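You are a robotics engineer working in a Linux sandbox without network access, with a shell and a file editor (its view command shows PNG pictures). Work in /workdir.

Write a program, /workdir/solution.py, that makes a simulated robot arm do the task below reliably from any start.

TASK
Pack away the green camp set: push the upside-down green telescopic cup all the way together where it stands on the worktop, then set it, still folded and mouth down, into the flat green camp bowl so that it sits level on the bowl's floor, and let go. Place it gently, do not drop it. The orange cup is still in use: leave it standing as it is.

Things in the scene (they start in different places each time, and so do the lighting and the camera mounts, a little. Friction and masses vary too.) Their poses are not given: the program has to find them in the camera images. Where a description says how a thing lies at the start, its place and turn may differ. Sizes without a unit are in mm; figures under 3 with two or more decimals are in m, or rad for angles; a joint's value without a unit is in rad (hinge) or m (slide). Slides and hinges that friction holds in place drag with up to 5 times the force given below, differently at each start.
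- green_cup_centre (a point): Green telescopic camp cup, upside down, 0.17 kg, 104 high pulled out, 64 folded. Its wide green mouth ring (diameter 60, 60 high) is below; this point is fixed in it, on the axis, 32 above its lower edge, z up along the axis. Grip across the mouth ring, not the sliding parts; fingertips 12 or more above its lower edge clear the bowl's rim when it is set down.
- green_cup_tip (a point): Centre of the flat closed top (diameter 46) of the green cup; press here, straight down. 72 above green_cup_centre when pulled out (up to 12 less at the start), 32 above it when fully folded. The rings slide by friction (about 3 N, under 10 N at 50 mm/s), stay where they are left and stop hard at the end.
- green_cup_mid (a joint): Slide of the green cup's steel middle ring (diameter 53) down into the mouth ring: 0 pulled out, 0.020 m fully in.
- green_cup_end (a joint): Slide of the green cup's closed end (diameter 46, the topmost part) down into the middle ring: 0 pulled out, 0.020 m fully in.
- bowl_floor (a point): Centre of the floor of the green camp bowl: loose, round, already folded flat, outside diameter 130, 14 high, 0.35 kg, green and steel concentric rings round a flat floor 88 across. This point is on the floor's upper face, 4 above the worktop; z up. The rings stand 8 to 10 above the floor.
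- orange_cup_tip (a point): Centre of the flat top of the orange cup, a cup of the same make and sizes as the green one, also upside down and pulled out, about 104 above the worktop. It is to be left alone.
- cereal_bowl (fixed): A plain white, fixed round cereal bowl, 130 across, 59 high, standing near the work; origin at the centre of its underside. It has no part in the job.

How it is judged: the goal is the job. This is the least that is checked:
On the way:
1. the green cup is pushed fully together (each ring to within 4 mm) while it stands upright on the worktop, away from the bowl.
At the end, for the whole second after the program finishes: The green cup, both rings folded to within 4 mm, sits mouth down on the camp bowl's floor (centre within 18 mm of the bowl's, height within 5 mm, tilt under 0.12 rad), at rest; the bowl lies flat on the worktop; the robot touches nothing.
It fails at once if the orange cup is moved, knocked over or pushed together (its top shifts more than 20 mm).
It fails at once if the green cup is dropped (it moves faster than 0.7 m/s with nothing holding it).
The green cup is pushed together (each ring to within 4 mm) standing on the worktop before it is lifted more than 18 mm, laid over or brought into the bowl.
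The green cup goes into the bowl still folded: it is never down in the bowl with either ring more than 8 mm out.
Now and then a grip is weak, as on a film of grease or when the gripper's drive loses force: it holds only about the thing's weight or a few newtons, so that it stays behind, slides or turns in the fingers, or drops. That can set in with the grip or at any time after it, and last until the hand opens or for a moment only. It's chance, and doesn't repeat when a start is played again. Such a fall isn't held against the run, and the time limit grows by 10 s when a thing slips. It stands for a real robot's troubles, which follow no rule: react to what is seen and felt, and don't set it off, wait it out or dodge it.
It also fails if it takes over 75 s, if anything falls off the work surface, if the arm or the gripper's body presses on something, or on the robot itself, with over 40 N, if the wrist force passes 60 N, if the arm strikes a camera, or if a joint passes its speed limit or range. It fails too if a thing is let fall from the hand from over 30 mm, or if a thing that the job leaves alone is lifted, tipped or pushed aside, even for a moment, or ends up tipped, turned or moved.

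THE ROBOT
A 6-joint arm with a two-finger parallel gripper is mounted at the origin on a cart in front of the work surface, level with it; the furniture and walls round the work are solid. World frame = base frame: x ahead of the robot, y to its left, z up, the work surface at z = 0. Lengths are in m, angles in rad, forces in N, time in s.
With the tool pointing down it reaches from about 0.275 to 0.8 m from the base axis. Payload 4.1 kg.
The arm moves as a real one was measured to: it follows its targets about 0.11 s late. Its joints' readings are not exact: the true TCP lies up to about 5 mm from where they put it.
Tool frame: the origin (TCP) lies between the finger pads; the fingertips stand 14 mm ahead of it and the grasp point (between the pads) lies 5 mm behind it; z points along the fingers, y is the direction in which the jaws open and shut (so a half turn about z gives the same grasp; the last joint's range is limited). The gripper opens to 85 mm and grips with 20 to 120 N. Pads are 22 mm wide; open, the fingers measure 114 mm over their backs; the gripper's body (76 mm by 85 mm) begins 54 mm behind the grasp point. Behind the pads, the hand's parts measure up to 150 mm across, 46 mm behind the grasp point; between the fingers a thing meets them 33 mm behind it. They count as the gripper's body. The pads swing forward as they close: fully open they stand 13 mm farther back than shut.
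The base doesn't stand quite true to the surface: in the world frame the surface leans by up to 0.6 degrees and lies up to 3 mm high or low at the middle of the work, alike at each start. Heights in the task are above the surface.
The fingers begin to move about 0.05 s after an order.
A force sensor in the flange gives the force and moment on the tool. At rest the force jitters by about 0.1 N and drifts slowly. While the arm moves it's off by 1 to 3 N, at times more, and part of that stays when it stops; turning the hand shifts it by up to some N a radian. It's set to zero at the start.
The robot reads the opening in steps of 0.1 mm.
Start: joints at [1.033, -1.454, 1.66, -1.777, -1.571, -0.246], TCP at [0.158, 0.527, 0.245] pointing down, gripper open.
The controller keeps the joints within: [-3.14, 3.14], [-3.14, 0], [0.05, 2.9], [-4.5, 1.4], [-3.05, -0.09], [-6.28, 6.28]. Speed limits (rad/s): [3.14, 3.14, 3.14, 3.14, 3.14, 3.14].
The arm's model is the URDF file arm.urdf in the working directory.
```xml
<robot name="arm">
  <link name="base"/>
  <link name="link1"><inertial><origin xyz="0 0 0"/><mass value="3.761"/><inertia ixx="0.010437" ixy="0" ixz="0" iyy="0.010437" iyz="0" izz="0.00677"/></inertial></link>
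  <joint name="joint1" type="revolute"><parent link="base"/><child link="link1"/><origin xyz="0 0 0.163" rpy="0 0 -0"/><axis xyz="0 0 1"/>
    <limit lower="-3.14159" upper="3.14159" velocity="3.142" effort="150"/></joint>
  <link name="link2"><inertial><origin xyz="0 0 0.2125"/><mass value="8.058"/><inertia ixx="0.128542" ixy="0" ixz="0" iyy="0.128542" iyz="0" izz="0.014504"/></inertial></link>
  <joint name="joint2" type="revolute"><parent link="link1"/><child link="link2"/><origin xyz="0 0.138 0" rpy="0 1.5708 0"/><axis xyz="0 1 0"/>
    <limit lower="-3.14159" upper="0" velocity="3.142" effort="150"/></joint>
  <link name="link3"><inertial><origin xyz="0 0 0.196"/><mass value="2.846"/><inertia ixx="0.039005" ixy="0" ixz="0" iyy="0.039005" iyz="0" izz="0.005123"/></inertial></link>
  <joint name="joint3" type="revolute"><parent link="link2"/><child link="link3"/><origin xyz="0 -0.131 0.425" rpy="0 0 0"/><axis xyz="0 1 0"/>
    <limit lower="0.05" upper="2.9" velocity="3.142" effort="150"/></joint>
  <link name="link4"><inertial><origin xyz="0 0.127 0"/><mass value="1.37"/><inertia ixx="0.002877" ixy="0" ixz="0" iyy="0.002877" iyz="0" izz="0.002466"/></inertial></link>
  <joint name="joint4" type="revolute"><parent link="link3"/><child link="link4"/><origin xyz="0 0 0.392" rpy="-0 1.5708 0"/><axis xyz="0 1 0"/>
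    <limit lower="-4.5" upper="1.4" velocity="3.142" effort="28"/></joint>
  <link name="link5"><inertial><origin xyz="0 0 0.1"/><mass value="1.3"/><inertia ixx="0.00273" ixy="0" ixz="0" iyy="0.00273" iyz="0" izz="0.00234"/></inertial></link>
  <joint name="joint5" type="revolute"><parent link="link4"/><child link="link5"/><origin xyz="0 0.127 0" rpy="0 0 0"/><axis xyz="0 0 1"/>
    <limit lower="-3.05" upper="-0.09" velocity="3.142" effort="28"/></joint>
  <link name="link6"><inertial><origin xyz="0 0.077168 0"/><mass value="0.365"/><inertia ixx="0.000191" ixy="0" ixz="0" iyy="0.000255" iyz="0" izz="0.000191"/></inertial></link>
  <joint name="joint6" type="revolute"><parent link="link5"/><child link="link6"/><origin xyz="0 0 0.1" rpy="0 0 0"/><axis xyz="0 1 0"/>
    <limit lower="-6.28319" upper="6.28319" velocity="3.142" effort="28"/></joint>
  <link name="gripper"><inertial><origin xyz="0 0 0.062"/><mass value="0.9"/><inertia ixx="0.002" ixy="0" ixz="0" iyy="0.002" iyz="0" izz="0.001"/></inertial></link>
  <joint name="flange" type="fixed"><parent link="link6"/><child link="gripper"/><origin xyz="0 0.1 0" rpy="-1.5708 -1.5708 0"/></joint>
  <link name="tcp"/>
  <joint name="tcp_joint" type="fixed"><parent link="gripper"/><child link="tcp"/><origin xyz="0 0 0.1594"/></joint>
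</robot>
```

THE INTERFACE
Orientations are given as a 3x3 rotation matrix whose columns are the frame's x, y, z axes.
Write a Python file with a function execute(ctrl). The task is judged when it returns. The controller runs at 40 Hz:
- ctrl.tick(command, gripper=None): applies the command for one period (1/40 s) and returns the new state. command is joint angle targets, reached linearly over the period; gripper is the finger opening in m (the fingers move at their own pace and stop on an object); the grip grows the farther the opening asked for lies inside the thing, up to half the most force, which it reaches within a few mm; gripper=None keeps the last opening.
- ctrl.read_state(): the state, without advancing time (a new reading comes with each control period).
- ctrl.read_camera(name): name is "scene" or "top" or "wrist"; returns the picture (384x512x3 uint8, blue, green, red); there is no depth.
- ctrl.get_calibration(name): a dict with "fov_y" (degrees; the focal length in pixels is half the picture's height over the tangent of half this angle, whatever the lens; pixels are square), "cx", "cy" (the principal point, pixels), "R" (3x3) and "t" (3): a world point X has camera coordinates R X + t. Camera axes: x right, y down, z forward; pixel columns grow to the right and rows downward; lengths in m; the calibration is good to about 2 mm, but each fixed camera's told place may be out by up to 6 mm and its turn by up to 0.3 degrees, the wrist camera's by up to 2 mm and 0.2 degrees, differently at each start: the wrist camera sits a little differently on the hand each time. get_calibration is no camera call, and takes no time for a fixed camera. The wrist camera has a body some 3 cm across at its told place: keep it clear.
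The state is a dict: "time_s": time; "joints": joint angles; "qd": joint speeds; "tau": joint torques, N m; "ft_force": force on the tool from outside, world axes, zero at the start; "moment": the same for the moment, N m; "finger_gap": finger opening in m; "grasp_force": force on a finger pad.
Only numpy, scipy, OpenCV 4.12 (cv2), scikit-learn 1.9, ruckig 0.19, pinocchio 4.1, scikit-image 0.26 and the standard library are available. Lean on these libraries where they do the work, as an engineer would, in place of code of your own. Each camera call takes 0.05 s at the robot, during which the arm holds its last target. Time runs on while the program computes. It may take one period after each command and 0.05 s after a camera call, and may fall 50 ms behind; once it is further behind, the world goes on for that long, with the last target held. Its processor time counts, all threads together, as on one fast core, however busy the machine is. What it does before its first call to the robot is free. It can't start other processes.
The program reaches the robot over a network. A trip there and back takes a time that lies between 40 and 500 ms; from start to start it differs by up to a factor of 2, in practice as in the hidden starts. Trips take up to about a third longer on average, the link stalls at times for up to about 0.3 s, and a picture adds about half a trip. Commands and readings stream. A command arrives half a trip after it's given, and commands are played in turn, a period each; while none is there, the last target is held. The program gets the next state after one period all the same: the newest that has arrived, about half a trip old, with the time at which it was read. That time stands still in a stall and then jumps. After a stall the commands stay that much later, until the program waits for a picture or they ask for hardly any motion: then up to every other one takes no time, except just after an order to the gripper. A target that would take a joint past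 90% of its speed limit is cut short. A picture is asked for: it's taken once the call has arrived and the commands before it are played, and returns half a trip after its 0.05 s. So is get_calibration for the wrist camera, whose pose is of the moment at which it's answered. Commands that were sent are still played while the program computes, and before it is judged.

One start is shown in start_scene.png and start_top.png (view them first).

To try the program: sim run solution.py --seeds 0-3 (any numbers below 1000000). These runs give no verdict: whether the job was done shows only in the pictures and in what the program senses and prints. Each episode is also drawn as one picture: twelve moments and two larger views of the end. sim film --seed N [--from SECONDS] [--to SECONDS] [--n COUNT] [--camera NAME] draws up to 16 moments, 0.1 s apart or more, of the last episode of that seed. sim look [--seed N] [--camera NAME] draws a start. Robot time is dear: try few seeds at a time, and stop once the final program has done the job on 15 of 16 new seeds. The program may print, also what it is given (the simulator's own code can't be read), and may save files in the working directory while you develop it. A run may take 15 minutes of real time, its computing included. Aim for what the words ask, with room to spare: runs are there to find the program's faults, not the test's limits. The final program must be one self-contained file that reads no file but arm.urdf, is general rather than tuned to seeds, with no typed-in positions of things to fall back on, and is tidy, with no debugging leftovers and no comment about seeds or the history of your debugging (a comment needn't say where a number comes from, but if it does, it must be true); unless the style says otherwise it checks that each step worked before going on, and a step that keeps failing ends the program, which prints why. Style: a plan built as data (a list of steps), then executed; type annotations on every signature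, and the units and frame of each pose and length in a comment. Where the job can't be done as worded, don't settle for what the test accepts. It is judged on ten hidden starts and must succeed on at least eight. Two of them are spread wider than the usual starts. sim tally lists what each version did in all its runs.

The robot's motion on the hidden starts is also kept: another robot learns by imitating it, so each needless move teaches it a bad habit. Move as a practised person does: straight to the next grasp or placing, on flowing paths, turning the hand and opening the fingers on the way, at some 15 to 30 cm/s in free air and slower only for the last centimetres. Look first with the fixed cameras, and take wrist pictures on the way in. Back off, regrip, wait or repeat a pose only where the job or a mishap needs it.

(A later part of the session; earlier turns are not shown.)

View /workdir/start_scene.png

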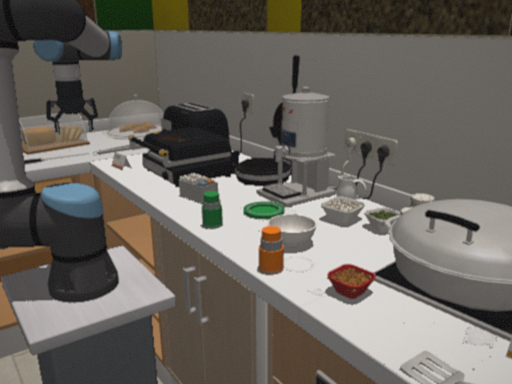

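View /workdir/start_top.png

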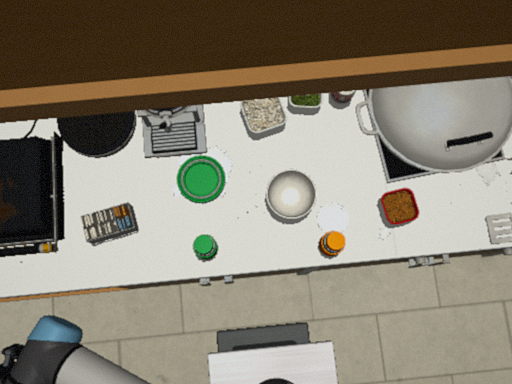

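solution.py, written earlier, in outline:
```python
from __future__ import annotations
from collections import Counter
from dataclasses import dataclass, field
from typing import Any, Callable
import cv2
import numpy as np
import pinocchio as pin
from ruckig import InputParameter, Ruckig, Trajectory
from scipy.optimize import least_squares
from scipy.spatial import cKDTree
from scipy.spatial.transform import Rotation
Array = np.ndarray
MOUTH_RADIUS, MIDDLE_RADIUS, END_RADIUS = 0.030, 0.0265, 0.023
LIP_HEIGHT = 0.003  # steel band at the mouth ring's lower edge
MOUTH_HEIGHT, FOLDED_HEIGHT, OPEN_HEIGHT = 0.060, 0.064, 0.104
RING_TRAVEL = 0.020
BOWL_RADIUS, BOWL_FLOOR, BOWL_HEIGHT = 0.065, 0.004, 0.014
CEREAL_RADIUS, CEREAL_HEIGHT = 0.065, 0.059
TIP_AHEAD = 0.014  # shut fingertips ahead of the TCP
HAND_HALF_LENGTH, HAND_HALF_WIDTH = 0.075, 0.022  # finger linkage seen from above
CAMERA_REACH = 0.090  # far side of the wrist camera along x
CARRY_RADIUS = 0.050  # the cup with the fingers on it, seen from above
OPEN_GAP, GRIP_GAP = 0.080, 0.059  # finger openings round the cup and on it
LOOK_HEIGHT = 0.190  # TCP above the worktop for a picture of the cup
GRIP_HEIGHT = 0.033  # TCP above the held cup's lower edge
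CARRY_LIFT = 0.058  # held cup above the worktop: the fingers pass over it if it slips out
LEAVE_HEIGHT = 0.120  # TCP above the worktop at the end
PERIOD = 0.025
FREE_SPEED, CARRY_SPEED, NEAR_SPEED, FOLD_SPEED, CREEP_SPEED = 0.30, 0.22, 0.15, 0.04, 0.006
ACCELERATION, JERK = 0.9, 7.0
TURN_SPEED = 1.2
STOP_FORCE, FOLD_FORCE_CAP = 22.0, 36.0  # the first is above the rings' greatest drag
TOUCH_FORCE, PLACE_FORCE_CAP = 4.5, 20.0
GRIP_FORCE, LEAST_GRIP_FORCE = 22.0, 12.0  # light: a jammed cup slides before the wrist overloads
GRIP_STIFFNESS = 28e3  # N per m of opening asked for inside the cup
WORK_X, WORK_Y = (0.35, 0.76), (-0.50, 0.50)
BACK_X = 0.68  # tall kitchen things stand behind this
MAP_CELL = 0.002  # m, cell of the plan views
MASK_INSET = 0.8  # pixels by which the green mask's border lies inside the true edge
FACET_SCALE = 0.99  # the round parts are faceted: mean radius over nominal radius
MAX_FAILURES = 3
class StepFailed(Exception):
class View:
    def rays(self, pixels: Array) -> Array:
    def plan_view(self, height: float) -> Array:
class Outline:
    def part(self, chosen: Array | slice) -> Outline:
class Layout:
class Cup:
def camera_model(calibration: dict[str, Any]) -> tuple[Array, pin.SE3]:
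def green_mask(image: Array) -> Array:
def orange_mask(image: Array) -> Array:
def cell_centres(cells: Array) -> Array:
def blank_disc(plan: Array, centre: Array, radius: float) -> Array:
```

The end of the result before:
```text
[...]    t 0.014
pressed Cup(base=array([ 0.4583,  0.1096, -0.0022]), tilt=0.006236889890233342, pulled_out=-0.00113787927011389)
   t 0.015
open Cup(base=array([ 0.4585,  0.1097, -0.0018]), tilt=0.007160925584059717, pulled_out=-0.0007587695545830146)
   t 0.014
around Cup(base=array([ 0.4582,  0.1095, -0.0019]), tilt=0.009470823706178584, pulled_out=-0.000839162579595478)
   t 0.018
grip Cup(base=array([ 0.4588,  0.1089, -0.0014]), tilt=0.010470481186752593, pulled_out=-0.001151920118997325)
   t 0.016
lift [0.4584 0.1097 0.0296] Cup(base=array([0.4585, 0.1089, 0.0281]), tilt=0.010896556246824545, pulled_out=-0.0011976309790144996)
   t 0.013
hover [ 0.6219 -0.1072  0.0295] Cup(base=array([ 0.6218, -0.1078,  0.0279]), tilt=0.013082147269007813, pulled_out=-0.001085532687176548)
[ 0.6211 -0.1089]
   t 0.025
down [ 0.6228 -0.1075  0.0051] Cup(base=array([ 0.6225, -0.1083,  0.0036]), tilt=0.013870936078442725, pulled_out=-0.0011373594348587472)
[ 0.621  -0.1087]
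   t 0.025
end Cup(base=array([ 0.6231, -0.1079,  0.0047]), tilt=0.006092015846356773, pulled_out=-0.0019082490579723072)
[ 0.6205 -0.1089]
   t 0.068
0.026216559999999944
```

```bash
cd /workdir; mkdir -p dev/logs; cat > dev/wrap.py <<'E'

import pickle as _pk
_execute = execute
FAULT = None
class _Log:
    def __init__(s,c): s.c=c; s.log=[]; s.pics=[]; s.cal={}; s.n=0; s.armed=True; s.left=0
    def read_state(s): return s.c.read_state()
    def get_calibration(s,n): s.cal[n]=s.c.get_calibration(n); return s.cal[n]
    def read_camera(s,n):
        im=s.c.read_camera(n); s.pics.append((n,im,s.c.read_state(),len(s.log))); return im
    def tick(s,q,g=None):
        if FAULT: g=FAULT(s,q,g)
        st=s.c.tick(q,g); s.log.append((np.array(q),g,st)); return st
def execute(ctrl):
    L=_Log(ctrl)
    try: _execute(L)
    finally:
        k='%06d'%(L.cal['top']['cx']*1000); print('log',k)
        _pk.dump((L.log,L.pics,L.cal),open(f'/workdir/dev/logs/{k}.pkl','wb'))
E
cat solution.py dev/wrap.py > dev/run.py; sim run dev/run.py --seeds 1-4
```

```text
seed 1: ran (17.02 s, 0.07 s of it while the program computed)
  peaks (forces smoothed over 0.04 s; joint_speed as a share of its limit): {'wrist_N': 30.88, 'joint_speed': 0.31}
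  printed:
      0.0 s: survey
      0.0 s: reach_over_cup
      3.3 s: aim_at_cup
      cup at [ 0.5284 -0.1162  0.005 ] m, pulled out by 0.0287 m
      3.7 s: fold_cup
      pressed to -0.0009 m from the nominal folded height
      7.7 s: open_round_cup
      8.9 s: grip_cup
      grip 26.8 N at an opening of 0.0595 m
      9.4 s: carry_cup
      route bowed by 0.00 m, lifted by 0.058 m
     11.0 s: aim_at_bowl
      bowl at [ 0.6748 -0.2372] m; held cup [-0.0002 -0.0004 -0.0012] m from its place, tilt 0.030 rad, pulled out by -0.0010 m
     11.4 s: set_cup_down
      contact felt at +0.0020 m from the expected height
     12.9 s: let_go
     13.9 s: check_result
      cup 0.0079 m off the bowl's centre, 0.0068 m above the worktop, tilt 0.145 rad, pulled out by -0.0041 m
      failed: the cup does not sit level in the middle of the bowl
     14.3 s: look_for_cup
      cup at [ 0.6749 -0.2389  0.0052] m, tilt 0.036 rad
      cup 0.0014 m off the bowl's centre, 0.0061 m above the worktop, tilt 0.036 rad, pulled out by -0.0010 m
    Done: the folded cup sits in the camp bowl.
    log 249026
seed 2: ran (17.87 s, 0.05 s of it while the program computed)
  peaks (forces smoothed over 0.04 s; joint_speed as a share of its limit): {'wrist_N': 31.18, 'joint_speed': 0.35}
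  printed:
      0.0 s: survey
      0.0 s: reach_over_cup
      2.9 s: aim_at_cup
      cup at [ 0.467   0.0705 -0.0037] m, pulled out by 0.0342 m
      3.5 s: fold_cup
      pressed to -0.0010 m from the nominal folded height
      8.6 s: open_round_cup
      9.8 s: grip_cup
      grip 26.6 N at an opening of 0.0595 m
     10.4 s: carry_cup
      route bowed by 0.00 m, lifted by 0.058 m
     12.4 s: aim_at_bowl
      bowl at [0.6078 0.1409] m; held cup [ 0.0005  0.0007 -0.0014] m from its place, tilt 0.020 rad, pulled out by -0.0012 m
     13.0 s: set_cup_down
      contact felt at +0.0025 m from the expected height
     14.8 s: let_go
     15.8 s: check_result
      cup 0.0014 m off the bowl's centre, 0.0068 m above the worktop, tilt 0.032 rad, pulled out by -0.0026 m
    Done: the folded cup sits in the camp bowl.
    log 249026
seed 3: ran (15.81 s, 0.07 s of it while the program computed)
  peaks (forces smoothed over 0.04 s; joint_speed as a share of its limit): {'wrist_N': 31.89, 'joint_speed': 0.28}
  printed:
      0.0 s: survey
      0.0 s: reach_over_cup
      3.0 s: aim_at_cup
      cup at [ 0.419  -0.0644 -0.0025] m, pulled out by 0.0308 m
      3.5 s: fold_cup
      pressed to -0.0019 m from the nominal folded height
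      7.6 s: open_round_cup
      8.8 s: grip_cup
      grip 26.7 N at an opening of 0.0595 m
      9.2 s: carry_cup
      route bowed by 0.00 m, lifted by 0.058 m
     11.1 s: aim_at_bowl
      bowl at [ 0.6369 -0.1946] m; held cup [ 0.0007 -0.0005 -0.0006] m from its place, tilt 0.024 rad, pulled out by -0.0011 m
     11.5 s: set_cup_down
      contact felt at +0.0025 m from the expected height
     12.9 s: let_go
     13.9 s: check_result
      cup 0.0019 m off the bowl's centre, 0.0079 m above the worktop, tilt 0.019 rad, pulled out by -0.0018 m
    Done: the folded cup sits in the camp bowl.
    log 249026
seed 4: ran (17.85 s, 0.12 s of it while the program computed)
  peaks (forces smoothed over 0.04 s; joint_speed as a share of its limit): {'wrist_N': 31.79, 'joint_speed': 0.25}
  printed:
      0.0 s: survey
      0.0 s: reach_over_cup
      2.7 s: aim_at_cup
      cup at [ 0.4226  0.0597 -0.0064] m, pulled out by 0.0356 m
      3.2 s: fold_cup
      pressed to -0.0015 m from the nominal folded height
      7.6 s: open_round_cup
      8.8 s: grip_cup
      grip 26.8 N at an opening of 0.0595 m
      9.3 s: carry_cup
      route bowed by 0.05 m, lifted by 0.058 m
     11.3 s: aim_at_bowl
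      bowl at [ 0.5844 -0.1345] m; held cup [ 0.0006 -0.0001 -0.0029] m from its place, tilt 0.022 rad, pulled out by -0.0019 m
     11.8 s: set_cup_down
      contact felt at +0.0016 m from the expected height
     13.5 s: let_go
     14.5 s: check_result
      cup 0.0061 m off the bowl's centre, 0.0042 m above the worktop, tilt 0.114 rad, pulled out by -0.0040 m
      failed: the cup does not sit level in the middle of the bowl
     15.0 s: look_for_cup
      cup at [ 0.5848 -0.1339  0.0023] m, tilt 0.004 rad
      cup 0.0010 m off the bowl's centre, 0.0038 m above the worktop, tilt 0.004 rad, pulled out by -0.0017 m
    Done: the folded cup sits in the camp bowl.
    log 249026
seed 1 drawn, picture: /workdir/pics/film_6_1.png
seed 2 drawn, picture: /workdir/pics/film_6_2.png
seed 3 drawn, picture: /workdir/pics/film_6_3.png
seed 4 drawn, picture: /workdir/pics/film_6_4.png
4 run
```

View /workdir/pics/film_6_4.png

```bash
cd /workdir; sed -i "s/L.cal\['top'\]\['cx'\]\*1000/abs(L.cal['top']['t'][0])*1e7/" dev/wrap.py; cat > dev/t3.py <<'E'
import sys,pickle,time;sys.path.insert(0,'.')
from solution import *
log,pics,cal=pickle.load(open(f'dev/logs/{sys.argv[1]}.pkl','rb'))
m=pin.buildModelFromUrdf('arm.urdf');da=m.createData();f=m.getFrameId('tcp')
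def fk(q):pin.framesForwardKinematics(m,da,np.array(q));return da.oMf[f].translation.copy()
a=[p[1] for p in pics];a+=[a[0]*0]*(-len(a)%3)
cv2.imwrite('m1.png',np.vstack([np.hstack(a[i:i+3]) for i in range(0,len(a),3)]))
np.set_printoptions(precision=1,suppress=True,linewidth=150)
for i,(q,g,s) in enumerate(log):
    if i>int(sys.argv[2]) and i%4==0:print(i,round(s['time_s'],2),fk(q)*1e3,round(fk(s['joints'])[2]*1e3,1),s['ft_force'],g,round(s['finger_gap']*1e3,1),round(s['grasp_force'],1))
E
python dev/t3.py 249026 80
```

View /workdir/m1.png

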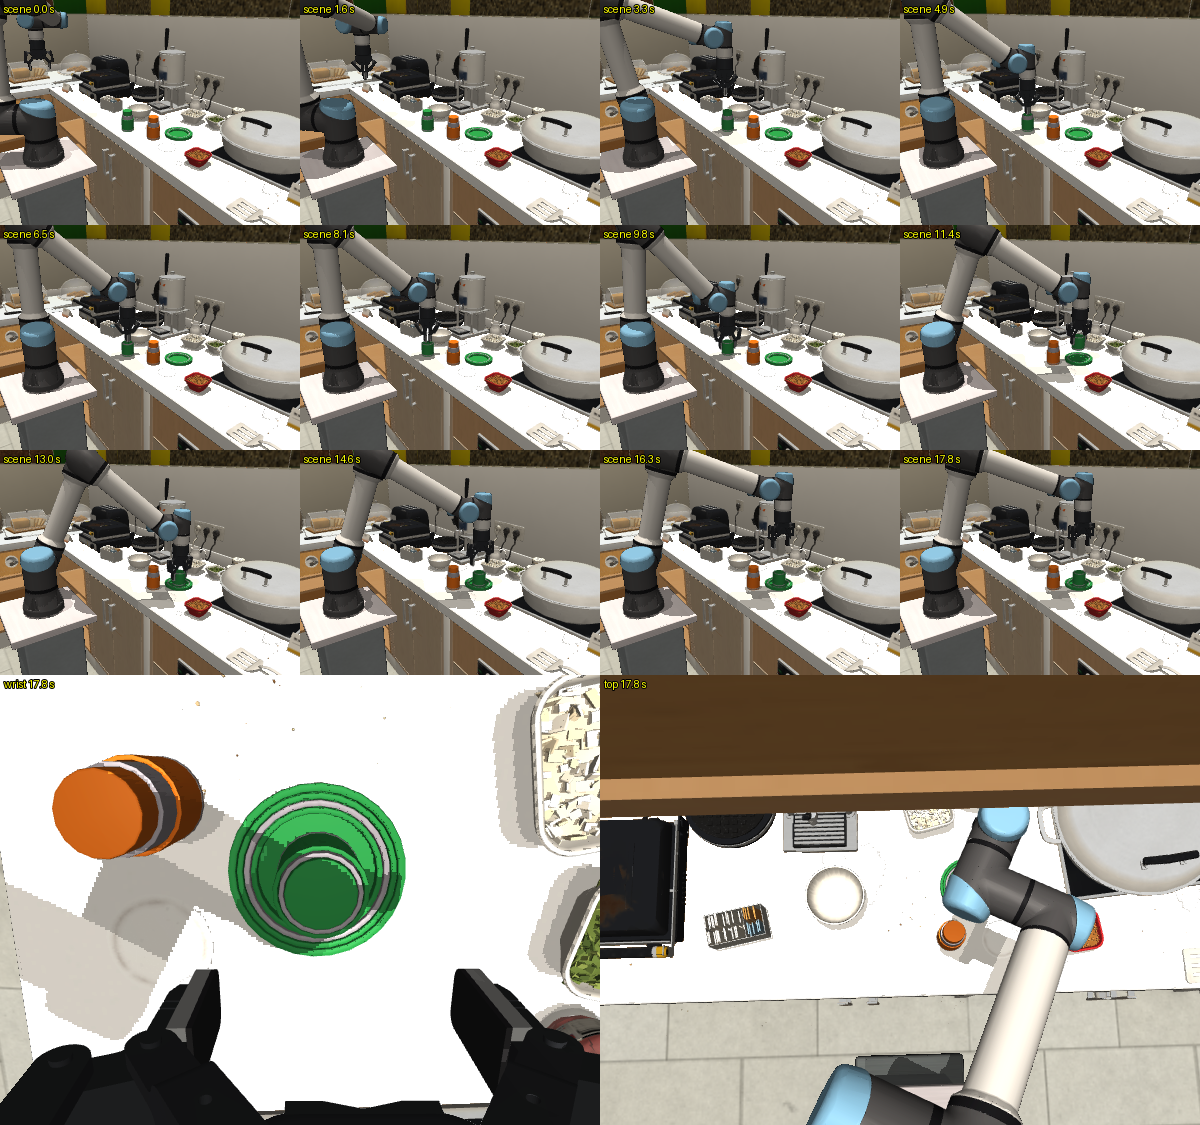

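```text
84 2.61 [409.4  63.  190.1] 196.1 [ 0.2 -0.3  0.6] 0.0 0.0 0.0
88 2.71 [410.  62. 190.] 193.4 [ 0.8 -0.6 -0.4] 0.0 0.0 0.0
92 2.81 [410.  62. 190.] 191.4 [ 0.8 -0.6  0.1] 0.0 0.0 0.0
96 3.28 [411.1  61.8 188.8] 190.0 [0.  0.1 0. ] 0.0 0.0 0.0
100 3.38 [416.3  60.8 180.7] 190.0 [0.1 0.4 0.3] 0.0 0.0 0.0
104 3.48 [421.6  59.9 166.4] 190.0 [-0.   0.2  0.2] 0.0 0.0 0.0
108 3.58 [422.6  59.7 151.1] 188.7 [-0.2  0.5  1.2] 0.0 0.0 0.0
112 3.68 [422.6  59.7 136.3] 182.1 [-0.1  0.2  0.8] 0.0 0.0 0.0
116 3.78 [422.6  59.7 126.6] 169.4 [0.8 0.4 0.5] 0.0 0.0 0.0
120 3.88 [422.6  59.7 122. ] 154.5 [-0.2  0.2 -0.6] 0.0 0.0 0.0
124 3.98 [422.6  59.7 118. ] 139.8 [ 0.3 -0.3 -0.2] 0.0 0.0 0.0
128 4.08 [422.6  59.7 113.9] 129.1 [ 0.  -0.1 -1. ] 0.0 0.0 0.0
132 4.18 [422.6  59.7 109.9] 123.2 [ 0.  -0.5  0.2] 0.0 0.0 0.0
136 4.28 [422.6  59.7 105.8] 118.9 [ 0.6 -0.1 -0.5] 0.0 0.0 0.0
140 4.38 [422.6  59.7 101.8] 114.8 [ 0.1  0.2 -0. ] 0.0 0.0 0.0
144 4.48 [422.6  59.7  97.8] 110.9 [-0.7  0.3  4.3] 0.0 -0.0 2.2
148 4.58 [422.6  59.7  93.7] 107.0 [-0.5  0.8  4.3] 0.0 -0.0 2.2
152 4.68 [422.6  59.7  89.7] 103.0 [0.2 0.2 4. ] 0.0 -0.0 2.2
156 4.78 [422.6  59.7  85.7] 98.9 [-0.1  0.1  5.2] 0.0 -0.0 2.2
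160 4.88 [422.6  59.7  84. ] 94.9 [0.1 0.6 4.7] 0.0 -0.0 2.2
164 4.98 [422.6  59.7  84. ] 90.9 [-0.3  0.7  5.9] 0.0 -0.0 2.8
168 5.08 [422.6  59.7  84. ] 87.1 [0.6 1.4 5.2] 0.0 -0.0 2.7
172 5.18 [422.6  59.7  83.8] 84.9 [1.1 0.7 4.9] 0.0 0.0 2.6
176 5.28 [422.6  59.7  83.3] 84.4 [0.9 0.6 5.3] 0.0 0.0 2.5
180 5.38 [422.6  59.7  82.7] 84.4 [0.9 0.7 5.2] 0.0 0.0 2.5
184 5.48 [422.6  59.7  82.6] 84.2 [0.9 0.8 5.4] 0.0 0.0 2.5
188 5.58 [422.6  59.7  82.1] 83.7 [1.1 1.  5.6] 0.0 0.0 2.5
192 5.68 [422.6  59.7  81.6] 83.2 [0.9 0.9 5.1] 0.0 0.0 2.5
196 5.78 [422.6  59.7  81.3] 82.9 [1.  0.8 5.1] 0.0 0.0 2.5
200 5.88 [422.6  59.7  81. ] 82.6 [0.7 0.8 5.2] 0.0 0.0 2.5
204 5.98 [422.6  59.7  80.5] 82.1 [0.9 0.7 5.4] 0.0 0.0 2.5
208 6.08 [422.6  59.7  80.1] 81.7 [1.1 0.8 5.1] 0.0 0.0 2.5
212 6.18 [422.6  59.7  79.8] 81.4 [1.1 0.7 5.4] 0.0 0.0 2.5
216 6.28 [422.6  59.7  79.3] 80.9 [0.6 0.4 5.4] 0.0 0.0 2.5
220 6.38 [422.6  59.7  78.9] 80.5 [1.2 0.3 5.3] 0.0 0.0 2.5
224 6.48 [422.6  59.7  78.5] 80.2 [0.8 0.5 5.2] 0.0 0.0 2.5
228 6.58 [422.6  59.7  78.2] 79.8 [0.8 0.5 5.4] 0.0 0.0 2.5
232 6.68 [422.6  59.7  77.7] 79.4 [0.9 0.5 5.5] 0.0 0.0 2.5
236 6.78 [422.6  59.7  77.4] 79.0 [1.1 0.5 5.4] 0.0 0.0 2.5
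240 6.88 [422.6  59.7  77. ] 78.6 [1.4 0.4 5.3] 0.0 0.0 2.5
244 6.98 [422.6  59.7  76.6] 78.2 [1.5 0.3 5.4] 0.0 0.0 2.5
248 7.08 [422.6  59.7  76.2] 77.8 [1.4 0.4 5.2] 0.0 0.0 2.5
252 7.18 [422.6  59.7  75.8] 77.4 [1.7 0.5 5.4] 0.0 0.0 2.5
256 7.28 [422.6  59.7  75.4] 77.0 [1.7 0.5 5.2] 0.0 0.0 2.5
260 7.38 [422.6  59.7  75.1] 76.8 [ 0.3  0.9 10.6] 0.0 0.0 5.2
264 7.48 [422.6  59.7  75. ] 76.6 [-1.7  0.9 16.9] 0.0 0.0 8.2
268 7.58 [422.6  59.7  74.8] 76.5 [-3.6  1.4 22.6] 0.0 0.0 11.3
272 7.68 [422.6  59.7  75.3] 76.4 [-4.8  1.3 27.1] 0.0 0.0 13.7
276 7.78 [422.6  59.7  78.4] 76.4 [-5.8  1.7 29.7] 0.08 0.0 14.8
280 7.88 [422.6  59.7  79.5] 76.3 [-5.8  1.5 31.4] 0.08 0.0 15.7
284 7.98 [422.6  59.7  79.5] 76.6 [-2.9  1.8 15.8] 0.08 0.0 8.0
288 8.08 [422.6  59.7  79.5] 77.9 [ 0.3  0.1 -0.3] 0.08 7.1 0.0
292 8.18 [422.6  59.7  79.5] 79.2 [ 0.5  0.2 -0.2] 0.08 22.0 0.0
296 8.28 [422.6  59.7  78.4] 79.4 [0.4 0.4 0.1] 0.08 37.0 0.0
300 8.38 [422.6  59.7  71. ] 79.5 [ 0.8  0.3 -0.3] 0.08 51.9 0.0
304 8.48 [422.6  59.7  57.3] 79.5 [ 0.2  0.4 -0.1] 0.08 66.4 0.0
308 8.58 [422.6  59.7  43. ] 78.3 [ 0.2 -0.   0.6] 0.08 79.4 0.0
312 8.68 [422.6  59.7  33.7] 72.2 [0.5 0.2 0.9] 0.08 80.0 0.0
316 8.78 [422.6  59.7  31.5] 60.1 [0.6 0.6 1.1] 0.08 80.0 0.0
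320 8.88 [422.6  59.7  31.5] 46.4 [0.6 0.6 0.3] 0.059 80.0 0.0
324 8.98 [422.6  59.7  31.5] 36.2 [ 0.6  0.3 -1.1] 0.059 80.0 0.0
328 9.08 [422.6  59.7  31.5] 32.4 [0.4 0.2 0.2] 0.059 79.5 0.0
332 9.18 [422.6  59.7  31.5] 31.6 [0.1 0.3 0.4] 0.059 66.3 0.0
336 9.28 [422.6  59.7  31.5] 31.7 [-2.2  0.6  6.4] 0.059 59.5 26.7
340 9.38 [422.6  59.7  32. ] 31.7 [-2.4  0.5  6.8] 0.059 59.5 26.8
344 9.48 [422.6  59.7  37.7] 31.7 [-2.2  0.2  6.7] 0.059 59.5 26.8
348 9.58 [422.6  59.7  51.7] 31.7 [-2.   0.3  6.5] 0.059 59.5 26.8
352 9.68 [422.8  59.7  69.3] 32.1 [ 0.2  0.2 -2.1] 0.059 59.4 27.1
356 9.78 [426.4  58.9  83.3] 36.8 [ 0.4 -0.1 -2.9] 0.059 59.4 27.2
360 9.88 [438.1  56.1  89. ] 48.8 [-0.6 -0.3 -2. ] 0.059 59.4 27.2
364 9.98 [456.8  50.6  89.5] 65.1 [-0.1 -0.9 -1.3] 0.059 59.4 27.2
368 10.08 [477.2  42.7  89.5] 79.5 [-1.5  0.7 -1.2] 0.059 59.4 27.2
372 10.18 [496.7  32.9  89.5] 87.2 [-1.2  1.1 -0.8] 0.059 59.4 27.2
376 10.28 [515.   21.   89.5] 89.3 [-0.3  0.2 -1.7] 0.059 59.4 27.1
380 10.38 [531.6   6.9  89.5] 89.5 [ 0.4  0.7 -2.3] 0.059 59.4 27.1
384 10.48 [546.3  -9.3  89.5] 89.5 [-0.   0.3 -2.4] 0.059 59.4 27.1
388 10.58 [558.6 -27.3  89.5] 89.5 [ 0.7 -0.1 -2.6] 0.059 59.4 27.1
392 10.68 [568.5 -46.7  89.5] 89.4 [-0.  -0.  -1.3] 0.059 59.4 27.1
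396 10.78 [576.1 -67.2  89.5] 89.4 [ 0.8 -0.4 -2.6] 0.059 59.4 27.1
400 10.88 [581.4 -88.3  89.5] 89.4 [ 0.1  0.2 -1.7] 0.059 59.4 27.1
404 10.98 [ 584.8 -109.4   89.5] 89.3 [ 1.5  0.5 -1.8] 0.059 59.4 27.1
408 11.08 [ 586.2 -125.6   89.5] 89.3 [ 1.   0.4 -1. ] 0.059 59.4 27.1
412 11.18 [ 586.6 -133.2   89.5] 89.3 [ 0.9 -1.2 -2.1] 0.059 59.4 27.1
416 11.28 [ 586.6 -134.3   89.5] 89.3 [ 0.8 -1.2 -1.6] 0.059 59.4 27.1
420 11.38 [ 586.6 -134.3   89.5] 89.3 [ 0.1 -0.6 -1.9] 0.059 59.4 27.1
424 11.87 [ 585.7 -134.4   88.3] 89.3 [ 1.3 -0.3 -2. ] 0.059 59.4 27.1
428 11.97 [ 584.4 -134.5   80.8] 89.3 [ 1.  -0.6 -2. ] 0.059 59.4 27.1
432 12.07 [ 584.4 -134.5   67. ] 89.3 [ 1.3 -0.1 -1.9] 0.059 59.4 27.1
436 12.17 [ 584.4 -134.5   52.5] 88.1 [ 1.2 -0.3 -0.8] 0.059 59.4 27.1
440 12.27 [ 584.4 -134.5   42.4] 82.0 [ 1.  -0.3 -1. ] 0.059 59.4 27.1
444 12.37 [ 584.4 -134.5   39.6] 69.8 [ 1.5 -1.1 -0.7] 0.059 59.4 27.1
448 12.47 [ 584.4 -134.5   39.5] 55.7 [ 0.8 -0.7 -1.8] 0.059 59.4 27.1
452 12.57 [ 584.4 -134.5   39.5] 44.9 [ 0.5 -0.7 -2.6] 0.059 59.4 27.1
456 12.67 [ 584.4 -134.5   39.5] 40.4 [ 1.  -0.4 -1.9] 0.059 59.4 27.1
460 12.77 [ 584.4 -134.5   38.9] 39.4 [ 1.  -0.7 -1.5] 0.059 59.4 27.1
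464 12.87 [ 584.4 -134.5   38.3] 39.3 [ 1.  -0.9 -1.4] 0.059 59.4 27.1
468 12.97 [ 584.4 -134.5   37.9] 39.3 [ 1.  -0.7 -1.2] 0.059 59.4 27.1
472 13.07 [ 584.4 -134.5   37.6] 38.8 [ 0.9 -0.8 -1.5] 0.059 59.4 27.1
476 13.17 [ 584.4 -134.5   37. ] 38.2 [ 0.7 -0.5 -1.4] 0.059 59.4 27.1
480 13.27 [ 584.4 -134.5   36.5] 37.8 [ 0.7 -0.5 -1. ] 0.059 59.4 27.1
484 13.37 [ 584.4 -134.5   36.2] 37.5 [ 0.8 -0.2 -1.3] 0.059 59.4 27.1
488 13.47 [ 584.4 -134.5   35.8] 37.1 [-0.2  0.5  3.9] 0.059 59.4 27.5
492 13.57 [ 584.4 -134.5   35.8] 37.0 [-1.7  1.1  8.2] 0.08 59.4 28.0
496 13.67 [ 584.4 -134.5   35.8] 36.9 [-3.   1.6 12.3] 0.08 59.4 28.3
500 13.77 [ 584.4 -134.5   38. ] 36.9 [ 1.4 -1.3  1.9] 0.08 60.0 6.5
504 13.87 [ 584.4 -134.5   47.7] 35.9 [ 1.2 -0.6 -0.1] 0.08 73.4 0.0
508 13.97 [ 584.4 -134.5   62.2] 35.9 [ 1.3 -0.4  0.1] 0.08 80.0 0.0
512 14.07 [ 584.4 -134.5   77.1] 37.8 [ 1.4 -0.4 -0.9] 0.08 80.0 0.0
516 14.17 [ 584.4 -134.5   92.1] 45.8 [ 1.5 -0.6 -1. ] 0.08 80.0 0.0
520 14.27 [ 584.4 -134.5  106.6] 59.0 [ 1.  -0.5 -0.5] 0.08 80.0 0.0
524 14.37 [ 584.4 -134.5  116.2] 73.8 [ 1.1 -0.8  0.1] 0.08 80.0 0.0
528 14.47 [ 584.4 -134.5  118.5] 88.7 [ 0.6 -1.5  0.6] 0.08 80.0 0.0
532 14.57 [ 584.4 -134.5  118.5] 103.1 [ 0.8 -0.9  0.7] 0.08 80.0 0.0
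536 15.1 [ 584.4 -134.5  118.5] 118.5 [ 1.  -0.9 -0.1] 0.08 80.0 0.0
540 15.2 [ 584.4 -134.5  119. ] 118.5 [ 1.  -1.1 -0.1] 0.08 80.0 0.0
544 15.3 [ 584.4 -134.5  124.8] 118.5 [ 1.  -0.6 -0.5] 0.08 80.0 0.0
548 15.4 [ 584.4 -134.5  139.4] 118.5 [ 1.  -1.1 -0.3] 0.08 80.0 0.0
552 15.5 [ 584.4 -134.5  159.3] 119.1 [ 0.9 -0.7 -0.8] 0.08 80.0 0.0
556 15.6 [ 584.4 -134.5  177.4] 123.9 [ 0.9 -0.3 -0.8] 0.08 80.0 0.0
560 15.7 [ 584.4 -134.5  187.7] 136.5 [ 0.5 -0.8 -0.7] 0.08 80.0 0.0
564 15.8 [ 584.4 -134.5  190. ] 154.9 [ 0.6 -0.2 -0.3] 0.08 80.0 0.0
568 15.9 [ 584.4 -134.5  190. ] 173.1 [ 0.9 -1.2  0.8] 0.08 80.0 0.0
572 16.0 [ 584.4 -134.5  190. ] 184.9 [ 0.9 -1.4  0.8] 0.08 80.0 0.0
```

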